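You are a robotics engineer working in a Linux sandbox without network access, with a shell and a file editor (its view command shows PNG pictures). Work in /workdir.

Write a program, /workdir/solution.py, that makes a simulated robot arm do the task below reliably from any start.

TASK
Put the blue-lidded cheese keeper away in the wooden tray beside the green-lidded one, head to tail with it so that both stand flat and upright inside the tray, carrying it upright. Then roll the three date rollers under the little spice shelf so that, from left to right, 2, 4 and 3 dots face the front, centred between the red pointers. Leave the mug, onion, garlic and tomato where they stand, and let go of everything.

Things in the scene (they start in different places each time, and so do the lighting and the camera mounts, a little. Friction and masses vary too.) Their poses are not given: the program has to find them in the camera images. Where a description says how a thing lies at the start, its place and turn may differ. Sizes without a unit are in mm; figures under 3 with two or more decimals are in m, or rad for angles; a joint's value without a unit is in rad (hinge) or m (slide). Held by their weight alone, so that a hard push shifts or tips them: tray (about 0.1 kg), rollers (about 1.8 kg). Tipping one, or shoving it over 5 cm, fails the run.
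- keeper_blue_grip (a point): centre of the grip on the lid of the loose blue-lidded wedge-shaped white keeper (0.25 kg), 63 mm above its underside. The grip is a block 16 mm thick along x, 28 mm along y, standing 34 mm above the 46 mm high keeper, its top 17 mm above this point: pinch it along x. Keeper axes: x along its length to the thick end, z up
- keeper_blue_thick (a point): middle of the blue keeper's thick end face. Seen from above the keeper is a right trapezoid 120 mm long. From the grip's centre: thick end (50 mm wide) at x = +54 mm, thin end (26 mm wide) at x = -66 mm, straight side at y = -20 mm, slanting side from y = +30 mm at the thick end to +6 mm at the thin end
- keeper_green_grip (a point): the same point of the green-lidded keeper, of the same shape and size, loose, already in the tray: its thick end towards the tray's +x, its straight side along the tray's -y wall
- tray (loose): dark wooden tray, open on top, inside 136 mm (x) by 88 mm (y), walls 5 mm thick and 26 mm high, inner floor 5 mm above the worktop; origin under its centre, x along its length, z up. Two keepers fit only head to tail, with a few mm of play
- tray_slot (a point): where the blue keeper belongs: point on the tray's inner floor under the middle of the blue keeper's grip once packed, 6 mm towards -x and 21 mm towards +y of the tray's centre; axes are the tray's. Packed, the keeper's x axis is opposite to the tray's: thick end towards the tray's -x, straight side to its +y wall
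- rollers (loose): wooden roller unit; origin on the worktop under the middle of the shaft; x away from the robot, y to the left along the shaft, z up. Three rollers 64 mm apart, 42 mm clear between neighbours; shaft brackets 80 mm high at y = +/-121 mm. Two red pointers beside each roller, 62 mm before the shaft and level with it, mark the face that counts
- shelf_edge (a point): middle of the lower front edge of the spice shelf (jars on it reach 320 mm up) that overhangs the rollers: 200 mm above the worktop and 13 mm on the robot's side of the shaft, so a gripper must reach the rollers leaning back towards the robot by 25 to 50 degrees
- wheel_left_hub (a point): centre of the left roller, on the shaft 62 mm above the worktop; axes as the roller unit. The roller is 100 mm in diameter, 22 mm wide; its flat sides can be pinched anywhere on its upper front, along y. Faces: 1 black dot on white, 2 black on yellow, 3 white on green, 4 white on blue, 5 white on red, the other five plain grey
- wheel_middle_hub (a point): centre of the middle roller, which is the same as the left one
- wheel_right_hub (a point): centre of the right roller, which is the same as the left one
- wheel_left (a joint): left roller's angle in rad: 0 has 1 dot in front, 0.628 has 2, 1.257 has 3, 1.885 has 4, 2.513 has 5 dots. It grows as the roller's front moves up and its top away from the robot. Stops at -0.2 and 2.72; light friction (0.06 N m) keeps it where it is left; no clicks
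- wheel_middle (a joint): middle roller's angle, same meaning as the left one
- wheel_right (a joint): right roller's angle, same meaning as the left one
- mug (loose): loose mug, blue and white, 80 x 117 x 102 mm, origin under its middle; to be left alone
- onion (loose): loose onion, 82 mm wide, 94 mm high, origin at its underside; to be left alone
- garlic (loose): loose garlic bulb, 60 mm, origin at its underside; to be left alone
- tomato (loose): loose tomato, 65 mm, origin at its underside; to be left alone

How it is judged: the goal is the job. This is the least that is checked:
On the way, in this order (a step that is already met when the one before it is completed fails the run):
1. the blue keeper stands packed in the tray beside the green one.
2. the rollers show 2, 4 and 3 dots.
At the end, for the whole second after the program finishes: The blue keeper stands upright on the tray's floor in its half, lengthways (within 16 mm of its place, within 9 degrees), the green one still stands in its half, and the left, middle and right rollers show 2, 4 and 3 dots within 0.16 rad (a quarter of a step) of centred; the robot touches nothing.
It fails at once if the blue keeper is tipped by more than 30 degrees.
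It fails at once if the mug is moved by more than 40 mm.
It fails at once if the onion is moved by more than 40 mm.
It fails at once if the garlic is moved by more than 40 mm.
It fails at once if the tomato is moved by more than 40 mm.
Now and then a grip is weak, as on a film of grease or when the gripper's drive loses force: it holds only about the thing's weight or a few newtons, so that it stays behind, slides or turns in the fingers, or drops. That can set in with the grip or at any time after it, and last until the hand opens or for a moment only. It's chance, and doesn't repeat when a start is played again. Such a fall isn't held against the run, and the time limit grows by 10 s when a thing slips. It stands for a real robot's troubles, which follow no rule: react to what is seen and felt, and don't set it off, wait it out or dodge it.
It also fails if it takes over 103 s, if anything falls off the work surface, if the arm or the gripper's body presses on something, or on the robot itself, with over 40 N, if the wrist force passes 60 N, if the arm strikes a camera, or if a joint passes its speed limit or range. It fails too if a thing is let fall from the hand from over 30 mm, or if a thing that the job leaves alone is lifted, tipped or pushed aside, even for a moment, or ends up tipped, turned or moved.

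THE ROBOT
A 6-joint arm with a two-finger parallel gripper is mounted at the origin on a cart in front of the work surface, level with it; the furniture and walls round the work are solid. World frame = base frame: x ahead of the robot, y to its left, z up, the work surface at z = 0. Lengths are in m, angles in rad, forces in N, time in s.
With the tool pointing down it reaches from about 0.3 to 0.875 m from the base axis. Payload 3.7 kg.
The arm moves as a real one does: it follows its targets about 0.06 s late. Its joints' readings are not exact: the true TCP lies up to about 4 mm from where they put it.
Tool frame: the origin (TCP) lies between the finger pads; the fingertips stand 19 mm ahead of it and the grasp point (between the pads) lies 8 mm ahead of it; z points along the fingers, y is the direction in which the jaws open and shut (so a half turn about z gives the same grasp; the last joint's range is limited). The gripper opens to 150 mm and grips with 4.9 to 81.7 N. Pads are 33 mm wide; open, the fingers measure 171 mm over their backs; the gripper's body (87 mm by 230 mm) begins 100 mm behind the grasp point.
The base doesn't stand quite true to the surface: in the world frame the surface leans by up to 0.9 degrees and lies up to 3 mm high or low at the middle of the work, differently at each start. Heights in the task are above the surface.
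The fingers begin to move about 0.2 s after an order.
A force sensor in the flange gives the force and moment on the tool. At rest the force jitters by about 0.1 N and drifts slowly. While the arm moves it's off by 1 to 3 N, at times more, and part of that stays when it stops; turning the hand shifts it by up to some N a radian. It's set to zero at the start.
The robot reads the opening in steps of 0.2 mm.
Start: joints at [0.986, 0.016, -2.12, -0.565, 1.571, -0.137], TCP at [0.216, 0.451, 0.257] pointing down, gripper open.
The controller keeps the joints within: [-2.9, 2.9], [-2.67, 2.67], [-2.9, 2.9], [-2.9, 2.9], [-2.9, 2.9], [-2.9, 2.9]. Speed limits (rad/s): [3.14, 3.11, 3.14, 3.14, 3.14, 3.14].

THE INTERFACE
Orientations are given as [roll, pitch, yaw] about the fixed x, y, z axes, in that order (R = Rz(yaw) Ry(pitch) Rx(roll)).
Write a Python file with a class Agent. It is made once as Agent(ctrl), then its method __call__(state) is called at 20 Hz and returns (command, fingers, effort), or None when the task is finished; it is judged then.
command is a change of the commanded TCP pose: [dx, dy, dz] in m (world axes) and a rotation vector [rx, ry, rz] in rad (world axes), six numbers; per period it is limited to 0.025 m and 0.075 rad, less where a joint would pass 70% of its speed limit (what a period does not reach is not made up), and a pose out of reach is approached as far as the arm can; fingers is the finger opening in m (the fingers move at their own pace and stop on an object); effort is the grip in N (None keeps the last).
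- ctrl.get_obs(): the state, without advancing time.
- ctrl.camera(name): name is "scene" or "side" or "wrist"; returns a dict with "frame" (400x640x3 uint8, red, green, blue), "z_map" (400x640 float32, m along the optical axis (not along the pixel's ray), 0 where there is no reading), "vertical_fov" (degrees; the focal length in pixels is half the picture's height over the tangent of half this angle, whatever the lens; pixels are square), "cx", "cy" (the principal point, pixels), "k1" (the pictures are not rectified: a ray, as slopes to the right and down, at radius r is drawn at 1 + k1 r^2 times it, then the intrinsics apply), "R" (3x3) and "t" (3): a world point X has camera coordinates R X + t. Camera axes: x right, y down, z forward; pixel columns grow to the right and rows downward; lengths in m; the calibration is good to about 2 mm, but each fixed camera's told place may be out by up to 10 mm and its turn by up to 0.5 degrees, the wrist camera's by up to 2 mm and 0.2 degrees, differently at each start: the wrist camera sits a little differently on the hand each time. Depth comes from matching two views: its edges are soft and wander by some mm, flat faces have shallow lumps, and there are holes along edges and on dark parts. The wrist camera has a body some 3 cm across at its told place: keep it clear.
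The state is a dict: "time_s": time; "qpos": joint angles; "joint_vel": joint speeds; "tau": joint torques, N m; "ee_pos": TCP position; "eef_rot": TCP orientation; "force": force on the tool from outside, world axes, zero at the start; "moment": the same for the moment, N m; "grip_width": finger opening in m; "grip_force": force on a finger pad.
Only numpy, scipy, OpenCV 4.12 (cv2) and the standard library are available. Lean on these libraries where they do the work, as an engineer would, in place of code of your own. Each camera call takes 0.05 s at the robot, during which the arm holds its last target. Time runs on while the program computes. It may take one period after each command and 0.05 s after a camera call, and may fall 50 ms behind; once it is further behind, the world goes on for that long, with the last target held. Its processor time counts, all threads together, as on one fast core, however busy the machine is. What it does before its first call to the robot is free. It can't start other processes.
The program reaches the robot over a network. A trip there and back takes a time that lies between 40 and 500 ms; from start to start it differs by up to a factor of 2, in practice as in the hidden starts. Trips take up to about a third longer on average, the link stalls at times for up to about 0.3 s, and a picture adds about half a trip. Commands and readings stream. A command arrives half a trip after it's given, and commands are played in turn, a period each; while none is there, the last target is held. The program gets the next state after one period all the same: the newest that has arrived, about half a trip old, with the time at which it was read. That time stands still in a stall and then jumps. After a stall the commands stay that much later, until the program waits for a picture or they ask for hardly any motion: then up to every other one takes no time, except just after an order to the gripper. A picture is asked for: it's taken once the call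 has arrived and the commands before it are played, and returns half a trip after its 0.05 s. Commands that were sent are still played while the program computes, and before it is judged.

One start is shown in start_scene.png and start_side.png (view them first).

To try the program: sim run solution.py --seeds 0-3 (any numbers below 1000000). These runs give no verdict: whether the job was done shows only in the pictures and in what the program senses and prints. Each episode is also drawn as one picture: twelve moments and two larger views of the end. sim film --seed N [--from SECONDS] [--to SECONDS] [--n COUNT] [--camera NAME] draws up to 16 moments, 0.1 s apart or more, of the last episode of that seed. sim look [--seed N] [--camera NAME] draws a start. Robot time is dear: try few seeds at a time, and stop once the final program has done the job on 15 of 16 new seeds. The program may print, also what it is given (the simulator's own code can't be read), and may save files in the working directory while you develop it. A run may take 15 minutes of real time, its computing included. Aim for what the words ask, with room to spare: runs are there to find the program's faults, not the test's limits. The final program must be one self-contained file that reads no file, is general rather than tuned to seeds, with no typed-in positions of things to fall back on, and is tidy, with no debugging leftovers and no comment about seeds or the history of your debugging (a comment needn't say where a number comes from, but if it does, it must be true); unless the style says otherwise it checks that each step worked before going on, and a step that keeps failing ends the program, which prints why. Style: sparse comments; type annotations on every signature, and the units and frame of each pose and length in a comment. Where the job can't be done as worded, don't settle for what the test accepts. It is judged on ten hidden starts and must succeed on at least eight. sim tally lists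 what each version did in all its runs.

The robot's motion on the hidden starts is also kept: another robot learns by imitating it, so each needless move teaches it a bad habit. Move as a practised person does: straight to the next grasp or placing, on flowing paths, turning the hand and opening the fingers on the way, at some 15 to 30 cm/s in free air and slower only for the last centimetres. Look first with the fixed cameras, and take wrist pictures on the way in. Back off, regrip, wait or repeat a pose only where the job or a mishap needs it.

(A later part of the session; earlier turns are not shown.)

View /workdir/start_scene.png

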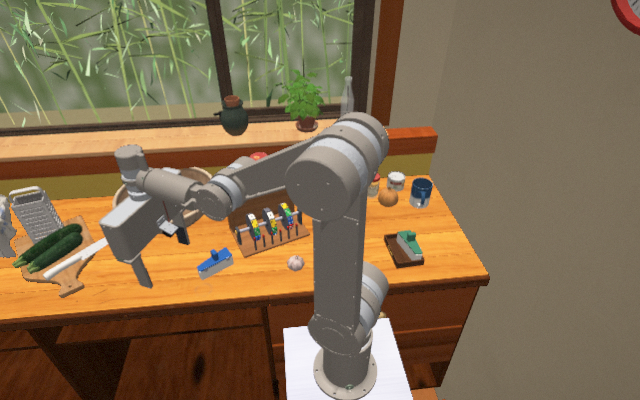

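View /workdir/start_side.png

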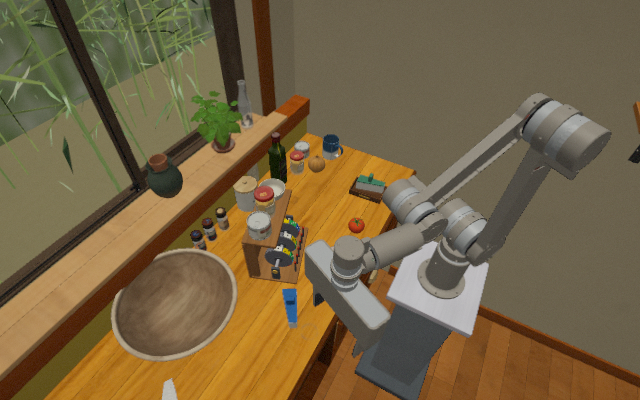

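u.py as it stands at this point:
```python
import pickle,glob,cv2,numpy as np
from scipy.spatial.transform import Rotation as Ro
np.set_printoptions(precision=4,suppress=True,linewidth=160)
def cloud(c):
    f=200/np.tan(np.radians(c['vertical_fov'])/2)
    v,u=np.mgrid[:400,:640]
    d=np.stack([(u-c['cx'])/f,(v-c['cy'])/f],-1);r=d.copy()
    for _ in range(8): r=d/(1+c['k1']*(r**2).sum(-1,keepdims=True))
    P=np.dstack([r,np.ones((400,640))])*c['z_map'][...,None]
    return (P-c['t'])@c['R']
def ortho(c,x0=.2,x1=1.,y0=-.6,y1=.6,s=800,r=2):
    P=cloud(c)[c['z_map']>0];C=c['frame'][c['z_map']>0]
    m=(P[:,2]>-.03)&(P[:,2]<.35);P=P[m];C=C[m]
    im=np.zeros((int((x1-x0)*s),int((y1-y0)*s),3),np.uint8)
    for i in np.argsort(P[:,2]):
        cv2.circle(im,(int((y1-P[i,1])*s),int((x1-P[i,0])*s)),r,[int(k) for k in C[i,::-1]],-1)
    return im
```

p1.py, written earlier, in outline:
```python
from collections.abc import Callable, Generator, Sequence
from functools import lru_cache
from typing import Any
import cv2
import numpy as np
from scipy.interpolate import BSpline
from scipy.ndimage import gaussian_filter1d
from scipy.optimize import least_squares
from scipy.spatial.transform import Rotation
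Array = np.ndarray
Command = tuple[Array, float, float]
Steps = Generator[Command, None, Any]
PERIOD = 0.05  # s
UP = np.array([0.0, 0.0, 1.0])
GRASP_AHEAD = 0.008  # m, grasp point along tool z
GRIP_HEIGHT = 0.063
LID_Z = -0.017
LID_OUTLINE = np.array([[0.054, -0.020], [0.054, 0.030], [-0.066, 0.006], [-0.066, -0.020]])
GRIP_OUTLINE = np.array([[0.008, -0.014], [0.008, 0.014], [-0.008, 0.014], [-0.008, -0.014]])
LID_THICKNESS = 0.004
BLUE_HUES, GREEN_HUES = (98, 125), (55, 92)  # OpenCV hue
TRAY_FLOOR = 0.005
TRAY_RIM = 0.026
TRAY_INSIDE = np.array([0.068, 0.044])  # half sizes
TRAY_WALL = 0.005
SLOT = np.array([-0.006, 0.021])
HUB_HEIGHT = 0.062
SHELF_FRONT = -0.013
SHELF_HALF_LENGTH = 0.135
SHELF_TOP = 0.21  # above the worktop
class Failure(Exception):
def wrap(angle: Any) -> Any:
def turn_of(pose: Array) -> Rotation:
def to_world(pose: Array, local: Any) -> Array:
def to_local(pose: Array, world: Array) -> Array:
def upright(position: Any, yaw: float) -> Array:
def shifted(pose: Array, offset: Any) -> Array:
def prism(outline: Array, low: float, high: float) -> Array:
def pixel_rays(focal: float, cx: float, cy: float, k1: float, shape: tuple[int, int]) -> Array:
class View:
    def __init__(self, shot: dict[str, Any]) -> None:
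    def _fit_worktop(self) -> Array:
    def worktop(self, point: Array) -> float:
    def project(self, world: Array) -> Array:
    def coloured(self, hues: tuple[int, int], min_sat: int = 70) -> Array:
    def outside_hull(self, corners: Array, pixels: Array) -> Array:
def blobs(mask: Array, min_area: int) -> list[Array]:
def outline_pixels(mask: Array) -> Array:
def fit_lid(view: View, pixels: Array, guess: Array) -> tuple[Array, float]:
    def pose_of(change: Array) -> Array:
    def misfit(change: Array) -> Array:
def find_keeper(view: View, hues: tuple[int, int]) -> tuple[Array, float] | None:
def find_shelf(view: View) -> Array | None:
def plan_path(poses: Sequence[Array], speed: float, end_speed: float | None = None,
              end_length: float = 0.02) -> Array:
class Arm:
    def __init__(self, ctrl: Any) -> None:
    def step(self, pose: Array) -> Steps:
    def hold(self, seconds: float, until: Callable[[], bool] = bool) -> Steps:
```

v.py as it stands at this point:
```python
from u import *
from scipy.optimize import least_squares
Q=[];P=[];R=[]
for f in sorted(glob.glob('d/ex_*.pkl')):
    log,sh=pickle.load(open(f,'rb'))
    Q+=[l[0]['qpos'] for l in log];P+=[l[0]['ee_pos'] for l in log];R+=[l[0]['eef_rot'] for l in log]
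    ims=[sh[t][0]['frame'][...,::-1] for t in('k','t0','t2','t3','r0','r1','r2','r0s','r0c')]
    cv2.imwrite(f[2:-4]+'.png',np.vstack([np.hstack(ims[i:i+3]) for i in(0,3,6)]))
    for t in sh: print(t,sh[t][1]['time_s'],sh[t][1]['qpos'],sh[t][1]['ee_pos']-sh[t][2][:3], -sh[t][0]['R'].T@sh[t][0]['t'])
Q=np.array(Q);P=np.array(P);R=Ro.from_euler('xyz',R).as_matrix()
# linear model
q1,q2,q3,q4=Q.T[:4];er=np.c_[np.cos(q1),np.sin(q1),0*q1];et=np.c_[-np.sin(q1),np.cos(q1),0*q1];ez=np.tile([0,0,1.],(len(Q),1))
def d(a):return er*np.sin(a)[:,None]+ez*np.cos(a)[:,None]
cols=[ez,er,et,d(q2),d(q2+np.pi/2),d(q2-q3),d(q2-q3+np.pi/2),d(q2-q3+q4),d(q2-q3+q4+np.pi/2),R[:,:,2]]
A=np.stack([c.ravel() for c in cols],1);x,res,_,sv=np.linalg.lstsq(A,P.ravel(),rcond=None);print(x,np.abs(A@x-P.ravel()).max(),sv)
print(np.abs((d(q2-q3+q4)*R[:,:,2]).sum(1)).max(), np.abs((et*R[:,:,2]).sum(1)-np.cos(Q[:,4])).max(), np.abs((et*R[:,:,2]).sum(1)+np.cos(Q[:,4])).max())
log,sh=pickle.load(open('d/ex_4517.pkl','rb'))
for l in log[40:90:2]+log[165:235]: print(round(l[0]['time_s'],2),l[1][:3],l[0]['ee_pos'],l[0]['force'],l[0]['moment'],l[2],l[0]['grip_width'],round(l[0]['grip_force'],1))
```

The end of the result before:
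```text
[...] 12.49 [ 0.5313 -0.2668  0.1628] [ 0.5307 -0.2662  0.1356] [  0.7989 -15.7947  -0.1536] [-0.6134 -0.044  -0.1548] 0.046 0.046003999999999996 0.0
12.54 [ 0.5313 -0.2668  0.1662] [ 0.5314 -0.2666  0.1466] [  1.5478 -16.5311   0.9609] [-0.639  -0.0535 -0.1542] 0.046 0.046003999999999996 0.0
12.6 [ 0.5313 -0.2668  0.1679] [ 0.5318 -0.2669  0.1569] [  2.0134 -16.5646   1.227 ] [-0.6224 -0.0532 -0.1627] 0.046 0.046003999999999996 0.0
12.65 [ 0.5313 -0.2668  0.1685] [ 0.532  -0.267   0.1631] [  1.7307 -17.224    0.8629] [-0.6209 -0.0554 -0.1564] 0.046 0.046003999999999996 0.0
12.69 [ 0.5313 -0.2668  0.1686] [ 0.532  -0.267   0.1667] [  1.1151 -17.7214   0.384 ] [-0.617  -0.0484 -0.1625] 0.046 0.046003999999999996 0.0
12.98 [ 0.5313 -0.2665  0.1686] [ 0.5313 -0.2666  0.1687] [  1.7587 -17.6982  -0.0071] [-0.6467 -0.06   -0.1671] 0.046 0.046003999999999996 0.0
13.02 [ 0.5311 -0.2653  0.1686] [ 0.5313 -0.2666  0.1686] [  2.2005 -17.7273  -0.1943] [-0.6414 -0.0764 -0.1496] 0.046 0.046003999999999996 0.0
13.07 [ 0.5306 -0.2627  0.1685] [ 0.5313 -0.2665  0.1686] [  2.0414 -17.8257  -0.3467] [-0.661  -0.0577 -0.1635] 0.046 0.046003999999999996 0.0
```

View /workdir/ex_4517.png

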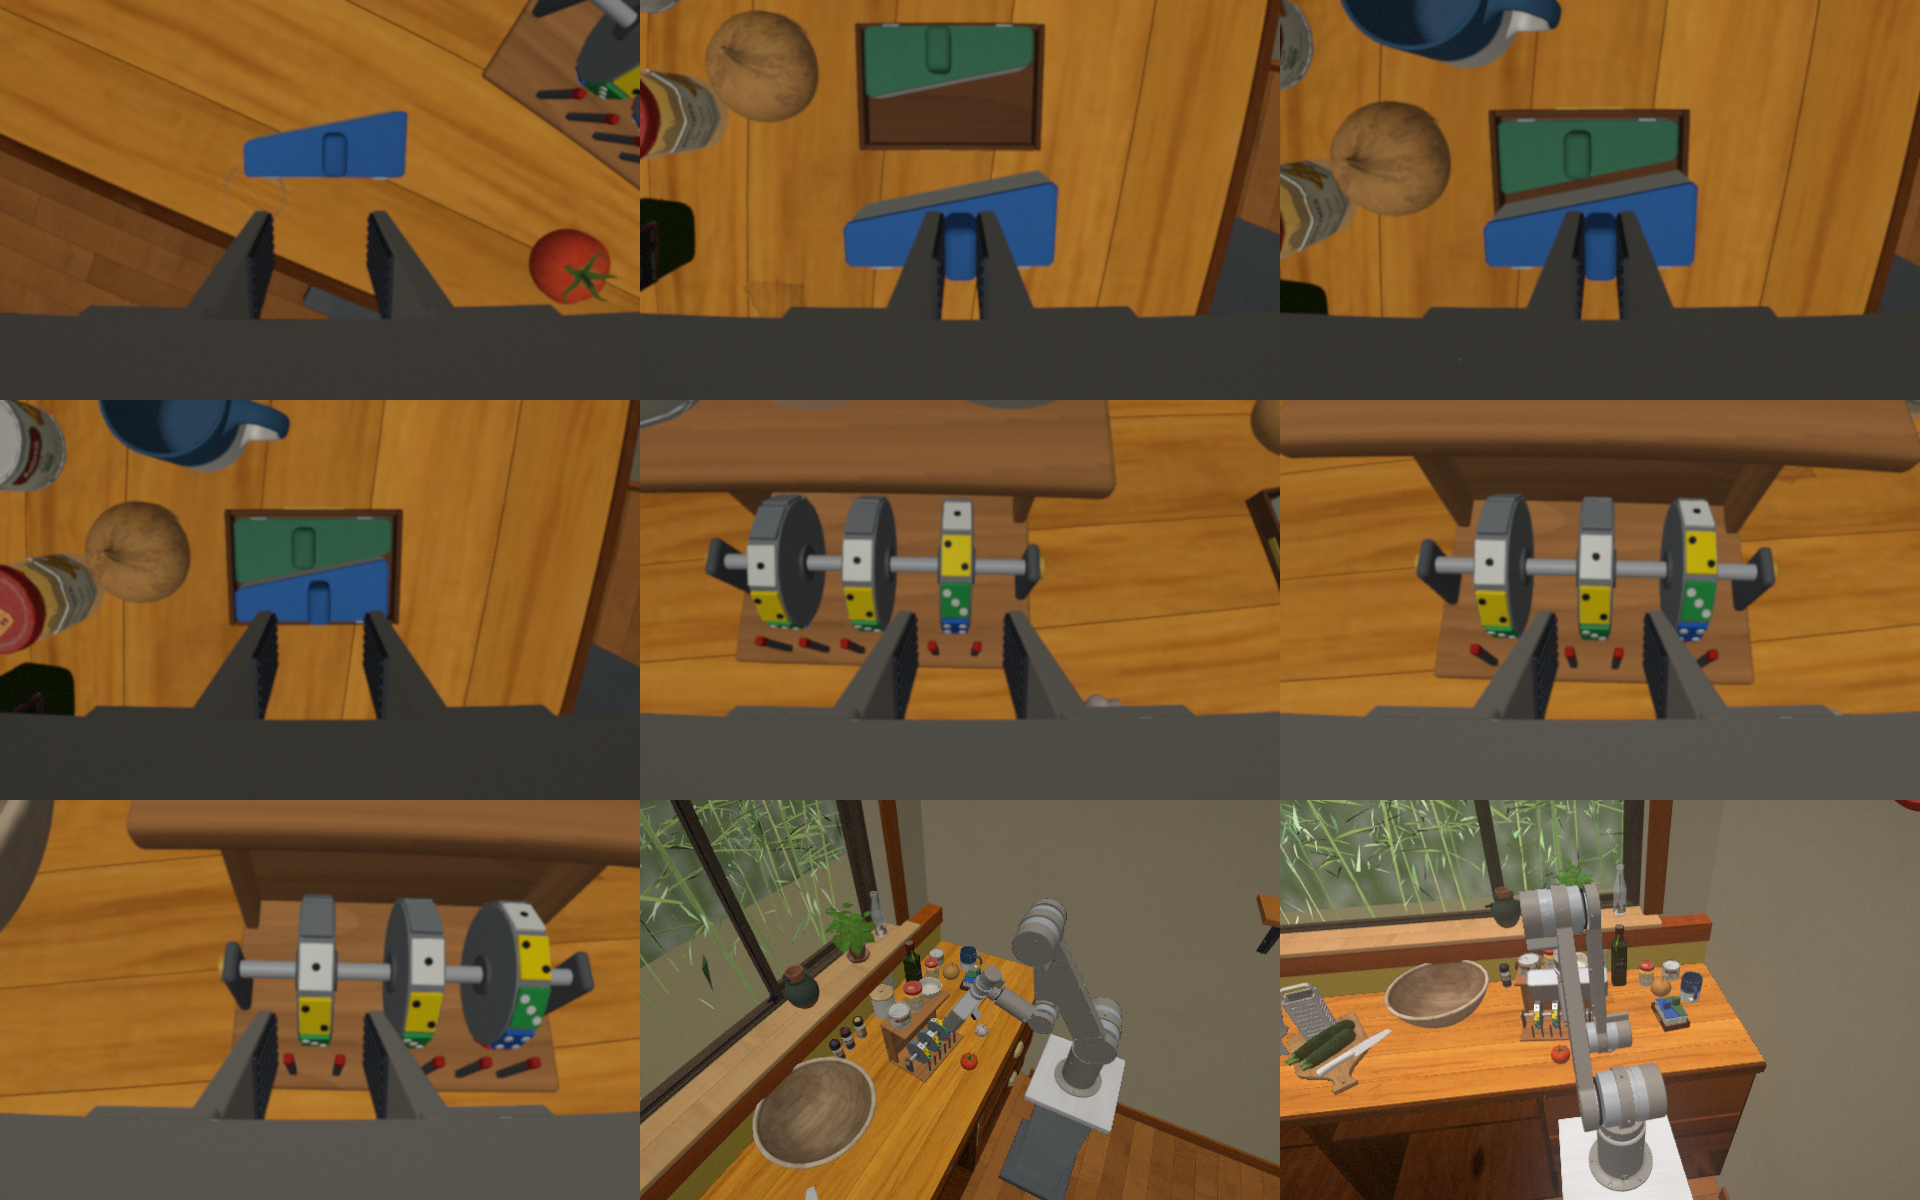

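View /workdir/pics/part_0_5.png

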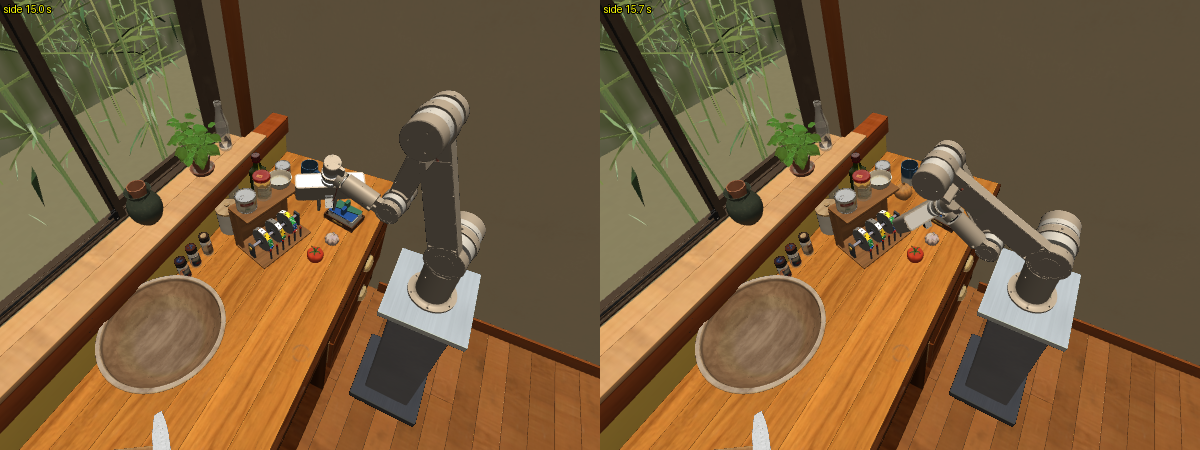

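```bash
cd /workdir; cat > ik.py <<'E'
from u import *
def ik(p):
    R=Ro.from_euler('xyz',p[3:]).as_matrix();z=R[:,2];w=p[:3]-.2578*z
    q1=np.arctan2(w[1],w[0])-np.arcsin(.0682/np.hypot(*w[:2]));er=np.array([np.cos(q1),np.sin(q1),0]);et=np.array([-er[1],er[0],0])
    q5=np.arccos(-z@et);a=np.pi/2-np.arctan2(z@er,-z[2])
    r=w@er-.2126*np.sin(a);h=w[2]-.2746-.2126*np.cos(a);D=np.hypot(r,h)
    q3=-np.arccos((D*D-.4156**2-.3268**2)/(2*.4156*.3268));q2=np.arctan2(r,h)-np.arctan2(.3268*np.sin(-q3),.4156+.3268*np.cos(q3))
    return np.array([q1,q2,q3,a-q2+q3,q5,r,h+.2746])
if __name__=='__main__':
    print(ik(np.array([.2164,.4506,.2573,np.pi,0,1.123])))
    def rh(u,y,r,lean,phi=None):
        phi=np.pi/2-lean if phi is None else phi
        return np.r_[np.array(u[:3])+Ro.from_euler('z',u[3]).apply([-r*np.cos(phi),y,r*np.sin(phi)]),np.pi,-lean,u[3]]
    u5=[.623,.03,.06,-.33];u0=[.547,.138,.054,-.096]
    for fr in(.85,.9,.95,1):
        print('5',ik(rh(u5,-.064,.14,.8)*fr+(1-fr)*np.array([.414,-.187,.165,np.pi,0,-1.806])))
    for fr in(.6,.7,.8,.9):
        print('0',ik(rh(u0,-.064,.14,.8)*fr+(1-fr)*np.array([.531,-.267,.168,np.pi,0,-1.46])))
    for x in(.52,.55,.6,.65):
        for lean in(25,30,35,40,45):
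            print(x,lean,[ik(rh([x,0,.062,0],0,r,np.radians(lean),np.radians(ph)))[[2,3,5,6]] for r,ph in((.045,25),(.045,70),(.085,45))])
E
python3 ik.py
```

View /workdir/ex_4939.png

```text
[ 0.9862  0.016  -2.1201 -0.5653  1.5708  0.2826  0.5151]
5 [-0.0272  0.9177 -2.7034 -2.6611  1.2506  0.1793  0.2372]
5 [-0.0201  1.0005 -2.6926 -2.7891  1.2753  0.1786  0.2206]
5 [-0.0173  1.075  -2.6758 -2.9019  1.3081  0.1786  0.2043]
5 [-0.0189  1.1405 -2.6538 -2.9989  1.3494  0.1792  0.1883]
0 [-0.1408  0.5807 -2.7011 -2.1395  1.3472  0.1823  0.2985]
0 [-0.0672  0.7896 -2.7802 -2.5154  1.3436  0.1594  0.2699]
0 [ 0.0033  1.044  -2.8295 -2.9092  1.3519  0.1408  0.2404]
0 [ 0.0688  1.2846 -2.8392 -3.2503  1.3739  0.1269  0.2105]
0.52 25 [array([-2.7217, -2.5791,  0.1707,  0.2261]), array([-2.6561, -2.3372,  0.1965,  0.2492]), array([-2.8083, -2.4996,  0.1509,  0.2673])]
0.52 30 [array([-2.7279, -2.8394,  0.1586,  0.1995]), array([-2.6762, -2.5965,  0.1846,  0.2226]), array([-2.8368, -2.8333,  0.1388,  0.2408])]
0.52 35 [array([-2.711 , -3.06  ,  0.1489,  0.172 ]), array([-2.6749, -2.8326,  0.175 ,  0.195 ]), array([-2.8371, -3.1237,  0.1289,  0.2133])]
0.52 40 [array([-2.6732, -3.2337,  0.1415,  0.1438]), array([-2.6523, -3.0323,  0.1677,  0.1668]), array([-2.8092, -3.3433,  0.1215,  0.1852])]
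0.52 45 [array([-2.6191, -3.3647,  0.1366,  0.115 ]), array([-2.611 , -3.1919,  0.163 ,  0.138 ]), array([-2.759 , -3.4954,  0.1164,  0.1564])]
0.55 25 [array([-2.6285, -2.4102,  0.2012,  0.2259]), array([-2.5623, -2.2063,  0.227 ,  0.249 ]), array([-2.708 , -2.323 ,  0.1816,  0.2671])]
0.55 30 [array([-2.6388, -2.6505,  0.1893,  0.1993]), array([-2.5841, -2.4433,  0.2152,  0.2224]), array([-2.7361, -2.6092,  0.1696,  0.2405])]
0.55 35 [array([-2.6285, -2.8644,  0.1797,  0.1717]), array([-2.5866, -2.6645,  0.2056,  0.1948]), array([-2.7414, -2.8727,  0.1599,  0.213 ])]
0.55 40 [array([-2.5987, -3.0436,  0.1725,  0.1435]), array([-2.5698, -2.8595,  0.1985,  0.1665]), array([-2.7229, -3.0935,  0.1526,  0.1848])]
0.55 45 [array([-2.5522, -3.1874,  0.1677,  0.1147]), array([-2.535 , -3.0233,  0.1939,  0.1377]), array([-2.6834, -3.2651,  0.1477,  0.156 ])]
0.6 25 [array([-2.4758, -2.1947,  0.252 ,  0.2257]), array([-2.4078, -2.0305,  0.2777,  0.2488]), array([-2.5499, -2.1138,  0.2324,  0.2668])]
0.6 30 [array([-2.4908, -2.4092,  0.2402,  0.199 ]), array([-2.4319, -2.2416,  0.2659,  0.2221]), array([-2.5785, -2.3538,  0.2205,  0.2402])]
0.6 35 [array([-2.4879, -2.6082,  0.2307,  0.1714]), array([-2.439 , -2.4426,  0.2565,  0.1945]), array([-2.5886, -2.5826,  0.211 ,  0.2126])]
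0.6 40 [array([-2.4673, -2.7847,  0.2237,  0.1431]), array([-2.4288, -2.6266,  0.2495,  0.1662]), array([-2.5791, -2.7888,  0.2039,  0.1843])]
0.6 45 [array([-2.4304, -2.9356,  0.2191,  0.1142]), array([-2.4017, -2.7887,  0.2451,  0.1373]), array([-2.5508, -2.9648,  0.1993,  0.1555])]
0.65 25 [array([-2.3228, -2.0239,  0.3026,  0.2255]), array([-2.2522, -1.8839,  0.3282,  0.2487]), array([-2.3948, -1.9542,  0.2831,  0.2666])]
0.65 30 [array([-2.3412, -2.2203,  0.2909,  0.1988]), array([-2.2783, -2.0776,  0.3166,  0.222 ]), array([-2.4244, -2.167 ,  0.2713,  0.2399])]
0.65 35 [array([-2.3433, -2.4058,  0.2815,  0.1712]), array([-2.2887, -2.2636,  0.3072,  0.1943]), array([-2.4376, -2.3723,  0.2619,  0.2123])]
0.65 40 [array([-2.3289, -2.5754,  0.2746,  0.1428]), array([-2.283 , -2.437 ,  0.3003,  0.166 ]), array([-2.4334, -2.5629,  0.2549,  0.184 ])]
0.65 45 [array([-2.2988, -2.7256,  0.2701,  0.114 ]), array([-2.2614, -2.594 ,  0.296 ,  0.1371]), array([-2.4122, -2.733 ,  0.2505,  0.1551])]
```

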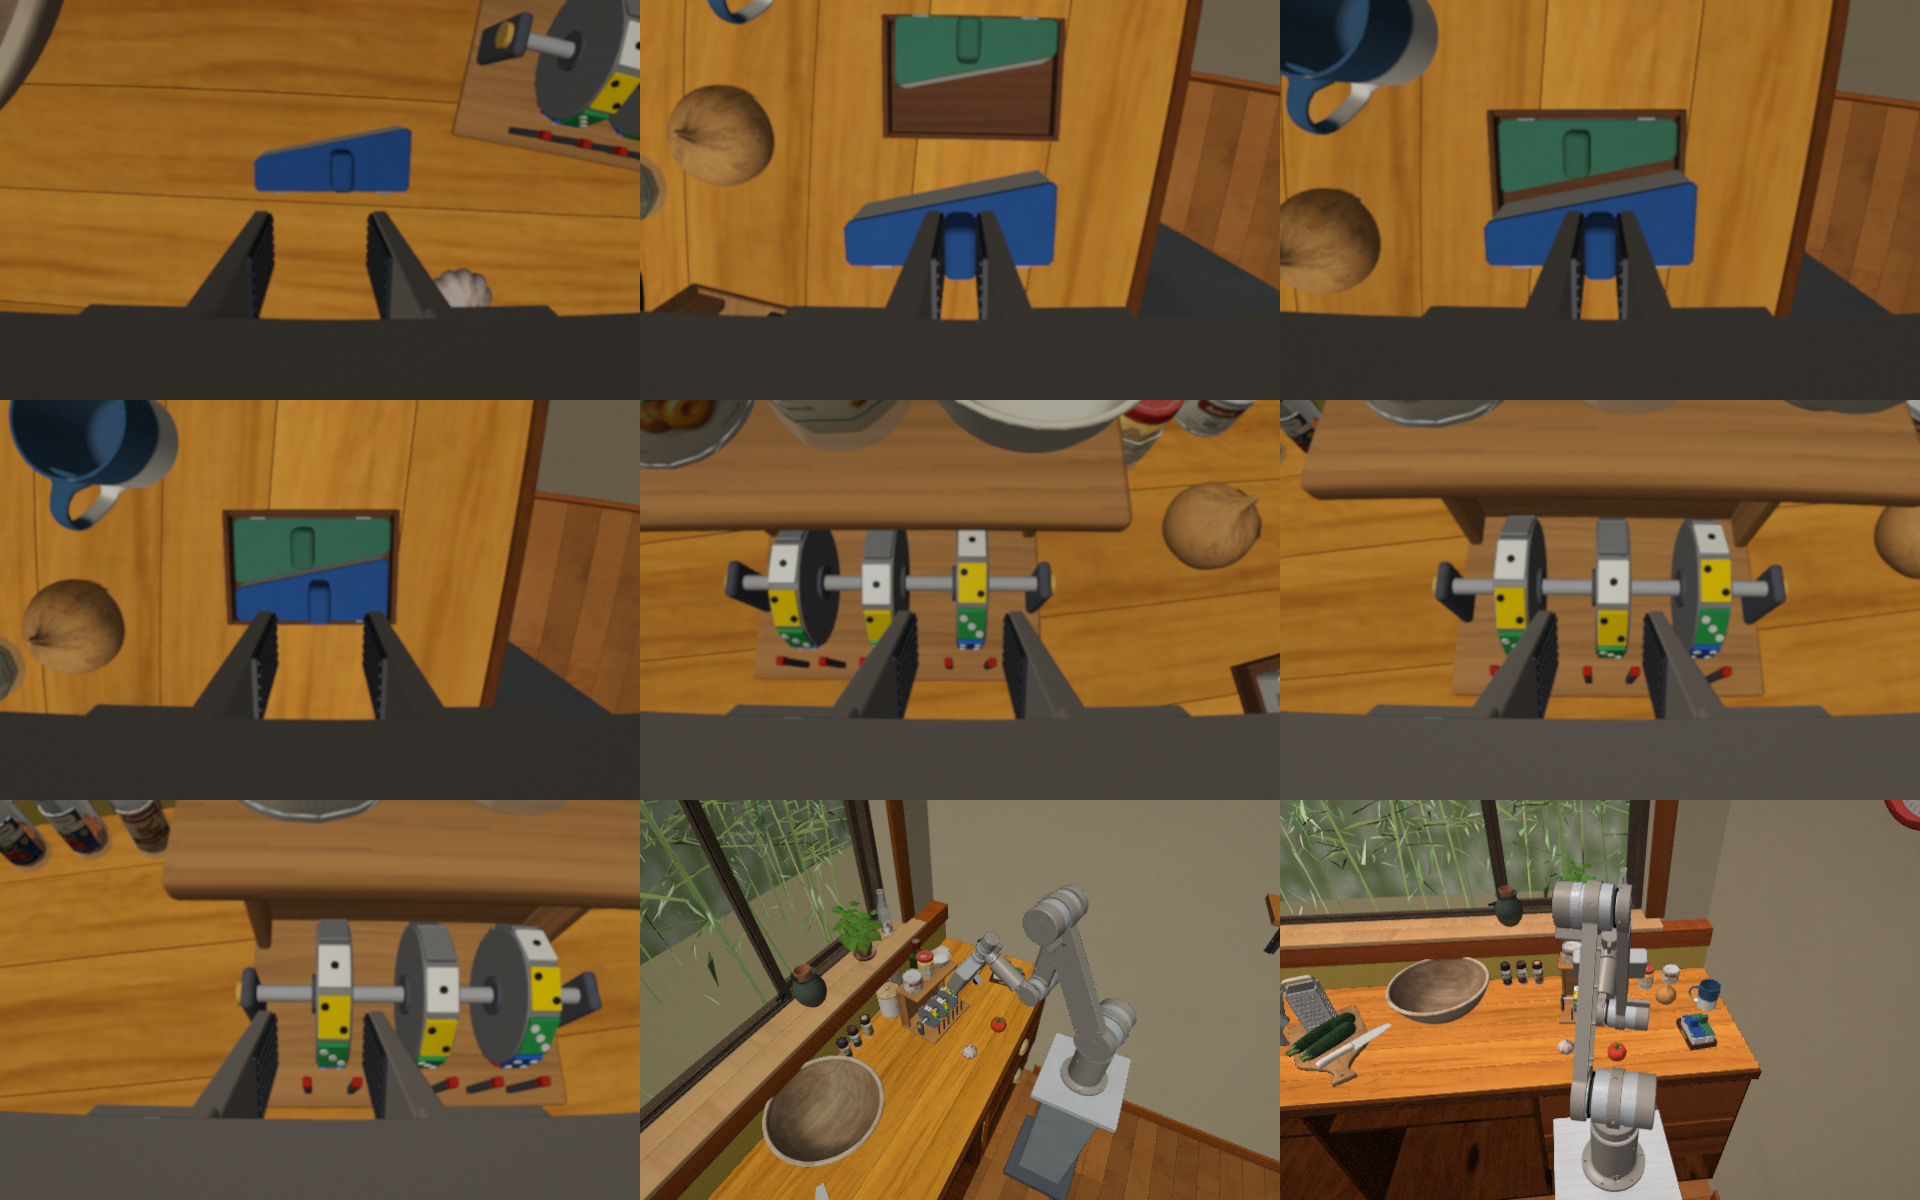

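```bash
cd /workdir; cat > v.py <<'E'
from u import *
from p1 import *
def plot(P,C,a,b,ra,rb,s=3000):
    im=np.zeros((int((rb[1]-rb[0])*s),int((ra[1]-ra[0])*s),3),np.uint8)+230
    for g in np.arange(-.3,.3,.01):
        col=(120,120,120) if abs(round(g/.05)*.05-g)<1e-6 else (200,200,200)
        if abs(g)<1e-6: col=(0,0,255)
        cv2.line(im,(int((g-ra[0])*s),0),(int((g-ra[0])*s),2000),col);cv2.line(im,(0,int((rb[1]-g)*s)),(2000,int((rb[1]-g)*s)),col)
    u=((P[:,a]-ra[0])*s).astype(int);v=((rb[1]-P[:,b])*s).astype(int);m=(u>=0)&(u<im.shape[1]-1)&(v>=0)&(v<im.shape[0]-1)
    for du in(0,1):
      for dv in(0,1): im[v[m]+dv,u[m]+du]=C[m][:,::-1]
    return im
log,sh=pickle.load(open('d/ex_4517.pkl','rb'))
v=View(sh['k'][0]);st=sh['k'][1];T=np.r_[st['ee_pos'],st['eef_rot']]
P=to_local(T,v.points[v.valid]);C=v.rgb[v.valid]
A=np.hstack([plot(P,C,0,2,(-.1,.1),(-.2,.04)),plot(P,C,1,2,(-.15,.15),(-.2,.04))])
v=View(sh['r1'][0]);u=np.array([.5474,.1384,.0,0,0,-.096]);u[2]=v.worktop(u)+.062;print(v.plane)
P=to_local(u,v.points[v.valid]);C=v.rgb[v.valid];m=(P[:,2]>-.045)&(P[:,2]<.06)
B=np.hstack([plot(P,C,0,2,(-.1,.1),(-.07,.17)),plot(P[m],C[m],1,0,(-.15,.15),(-.12,.12))])
cv2.imwrite('a.png',np.vstack([A[:,:1499],B[:,:1499]]))
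cv2.imwrite('b.png',cv2.resize(v.rgb[60:330,120:520,::-1],None,fx=4,fy=4,interpolation=cv2.INTER_CUBIC))
E
python3 v.py
```

View /workdir/a.png

View /workdir/b.png

```text
[0.0013 0.0142 0.0018]
```

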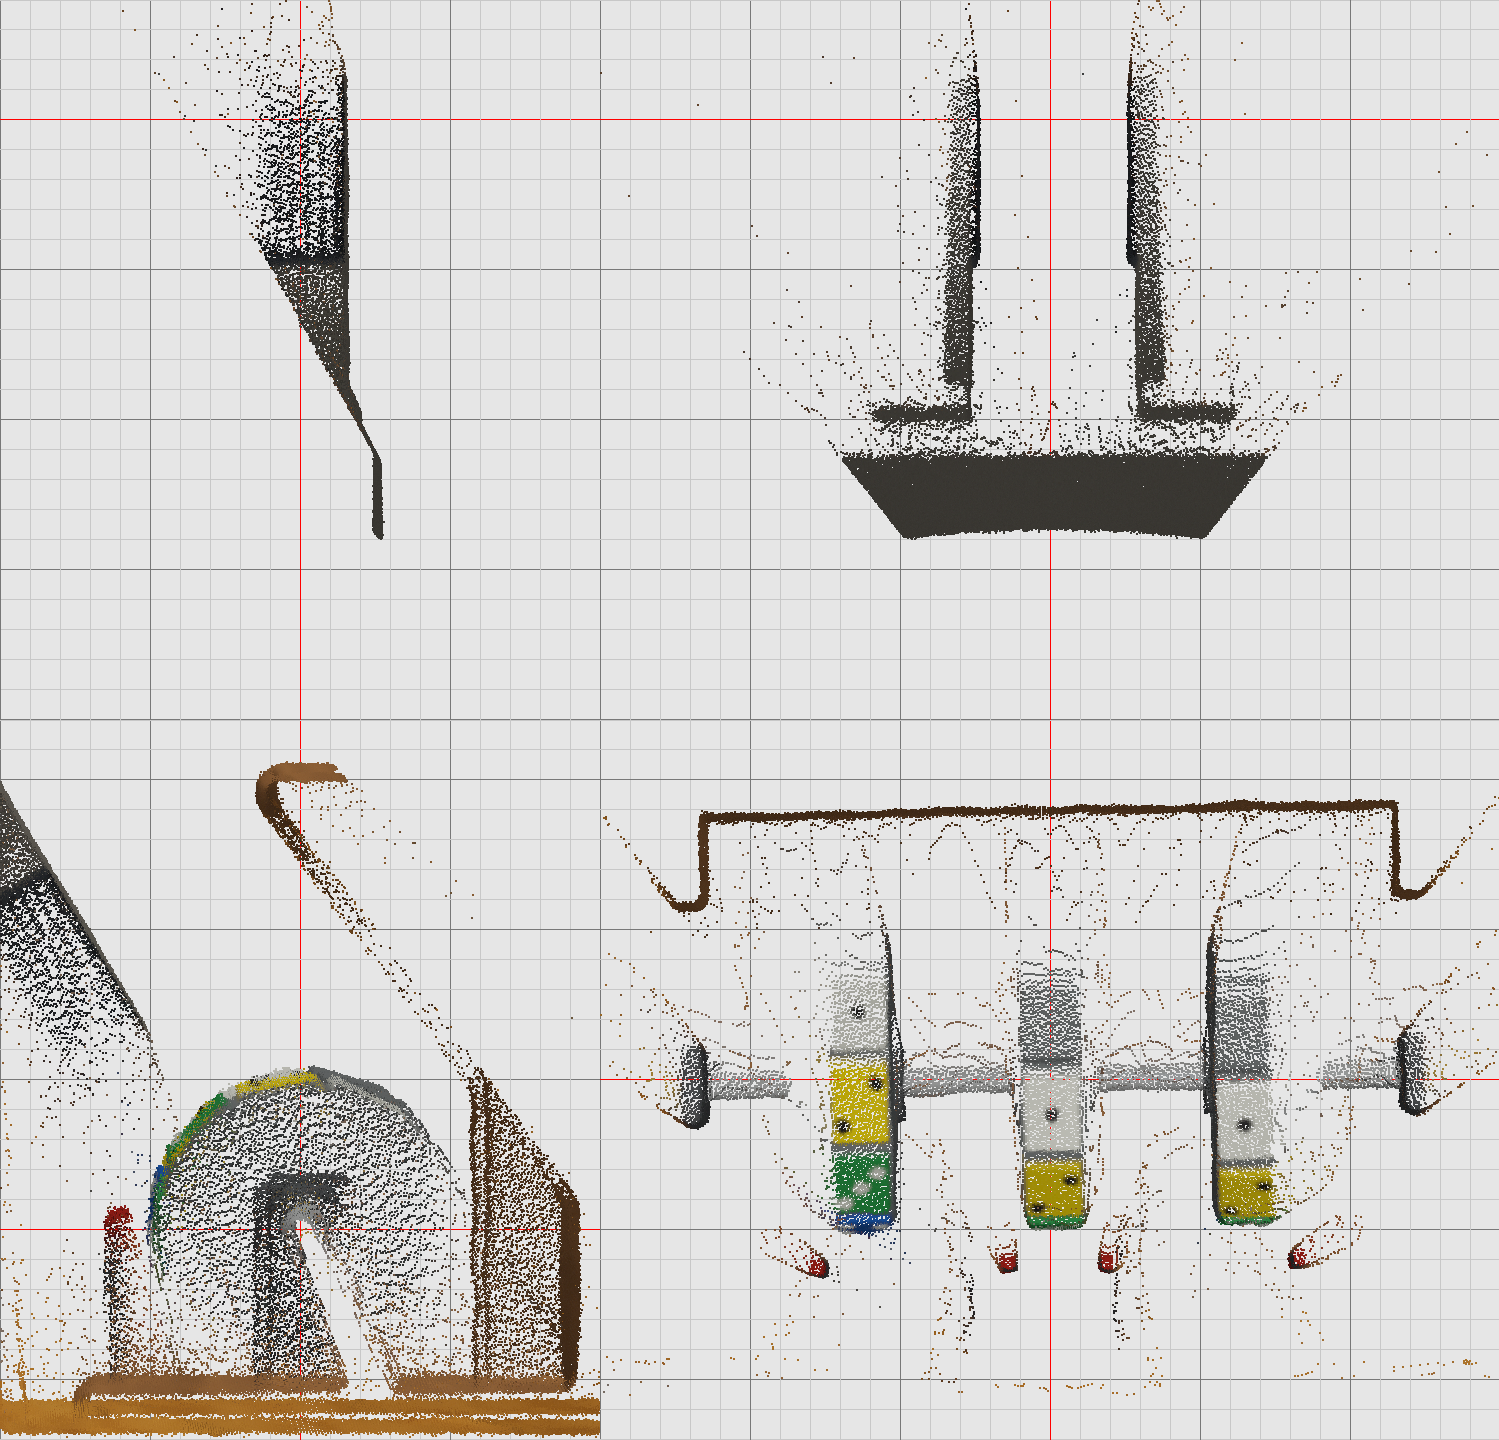

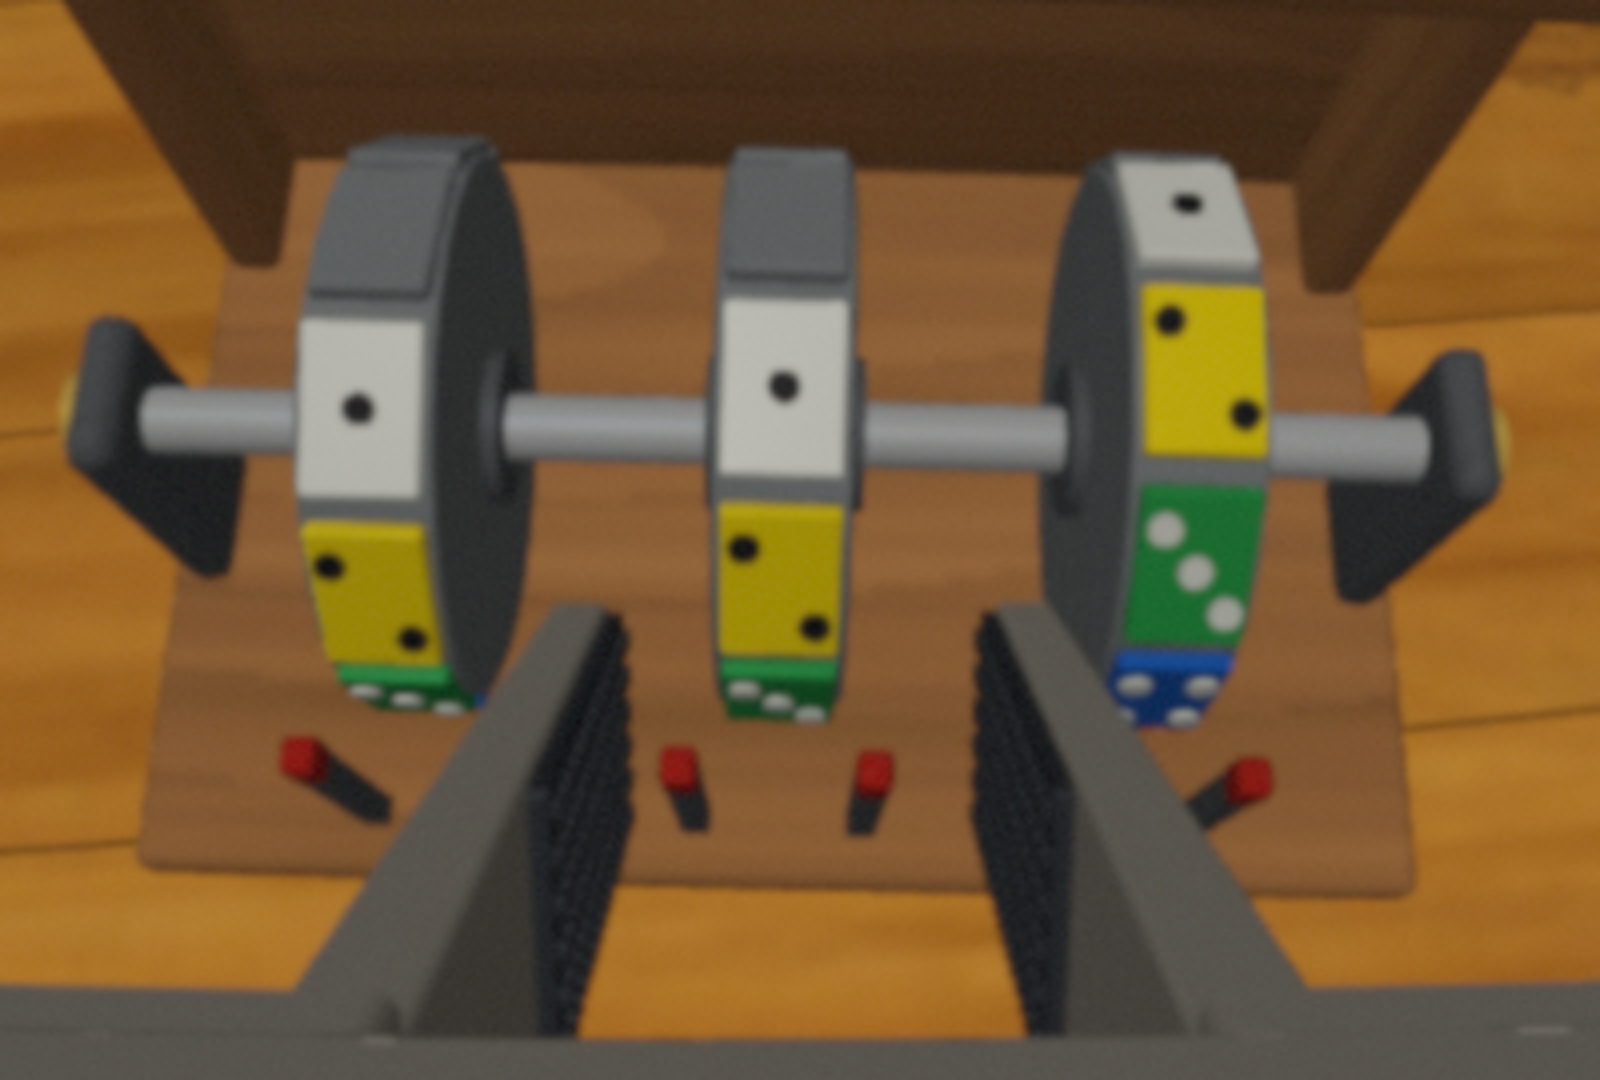

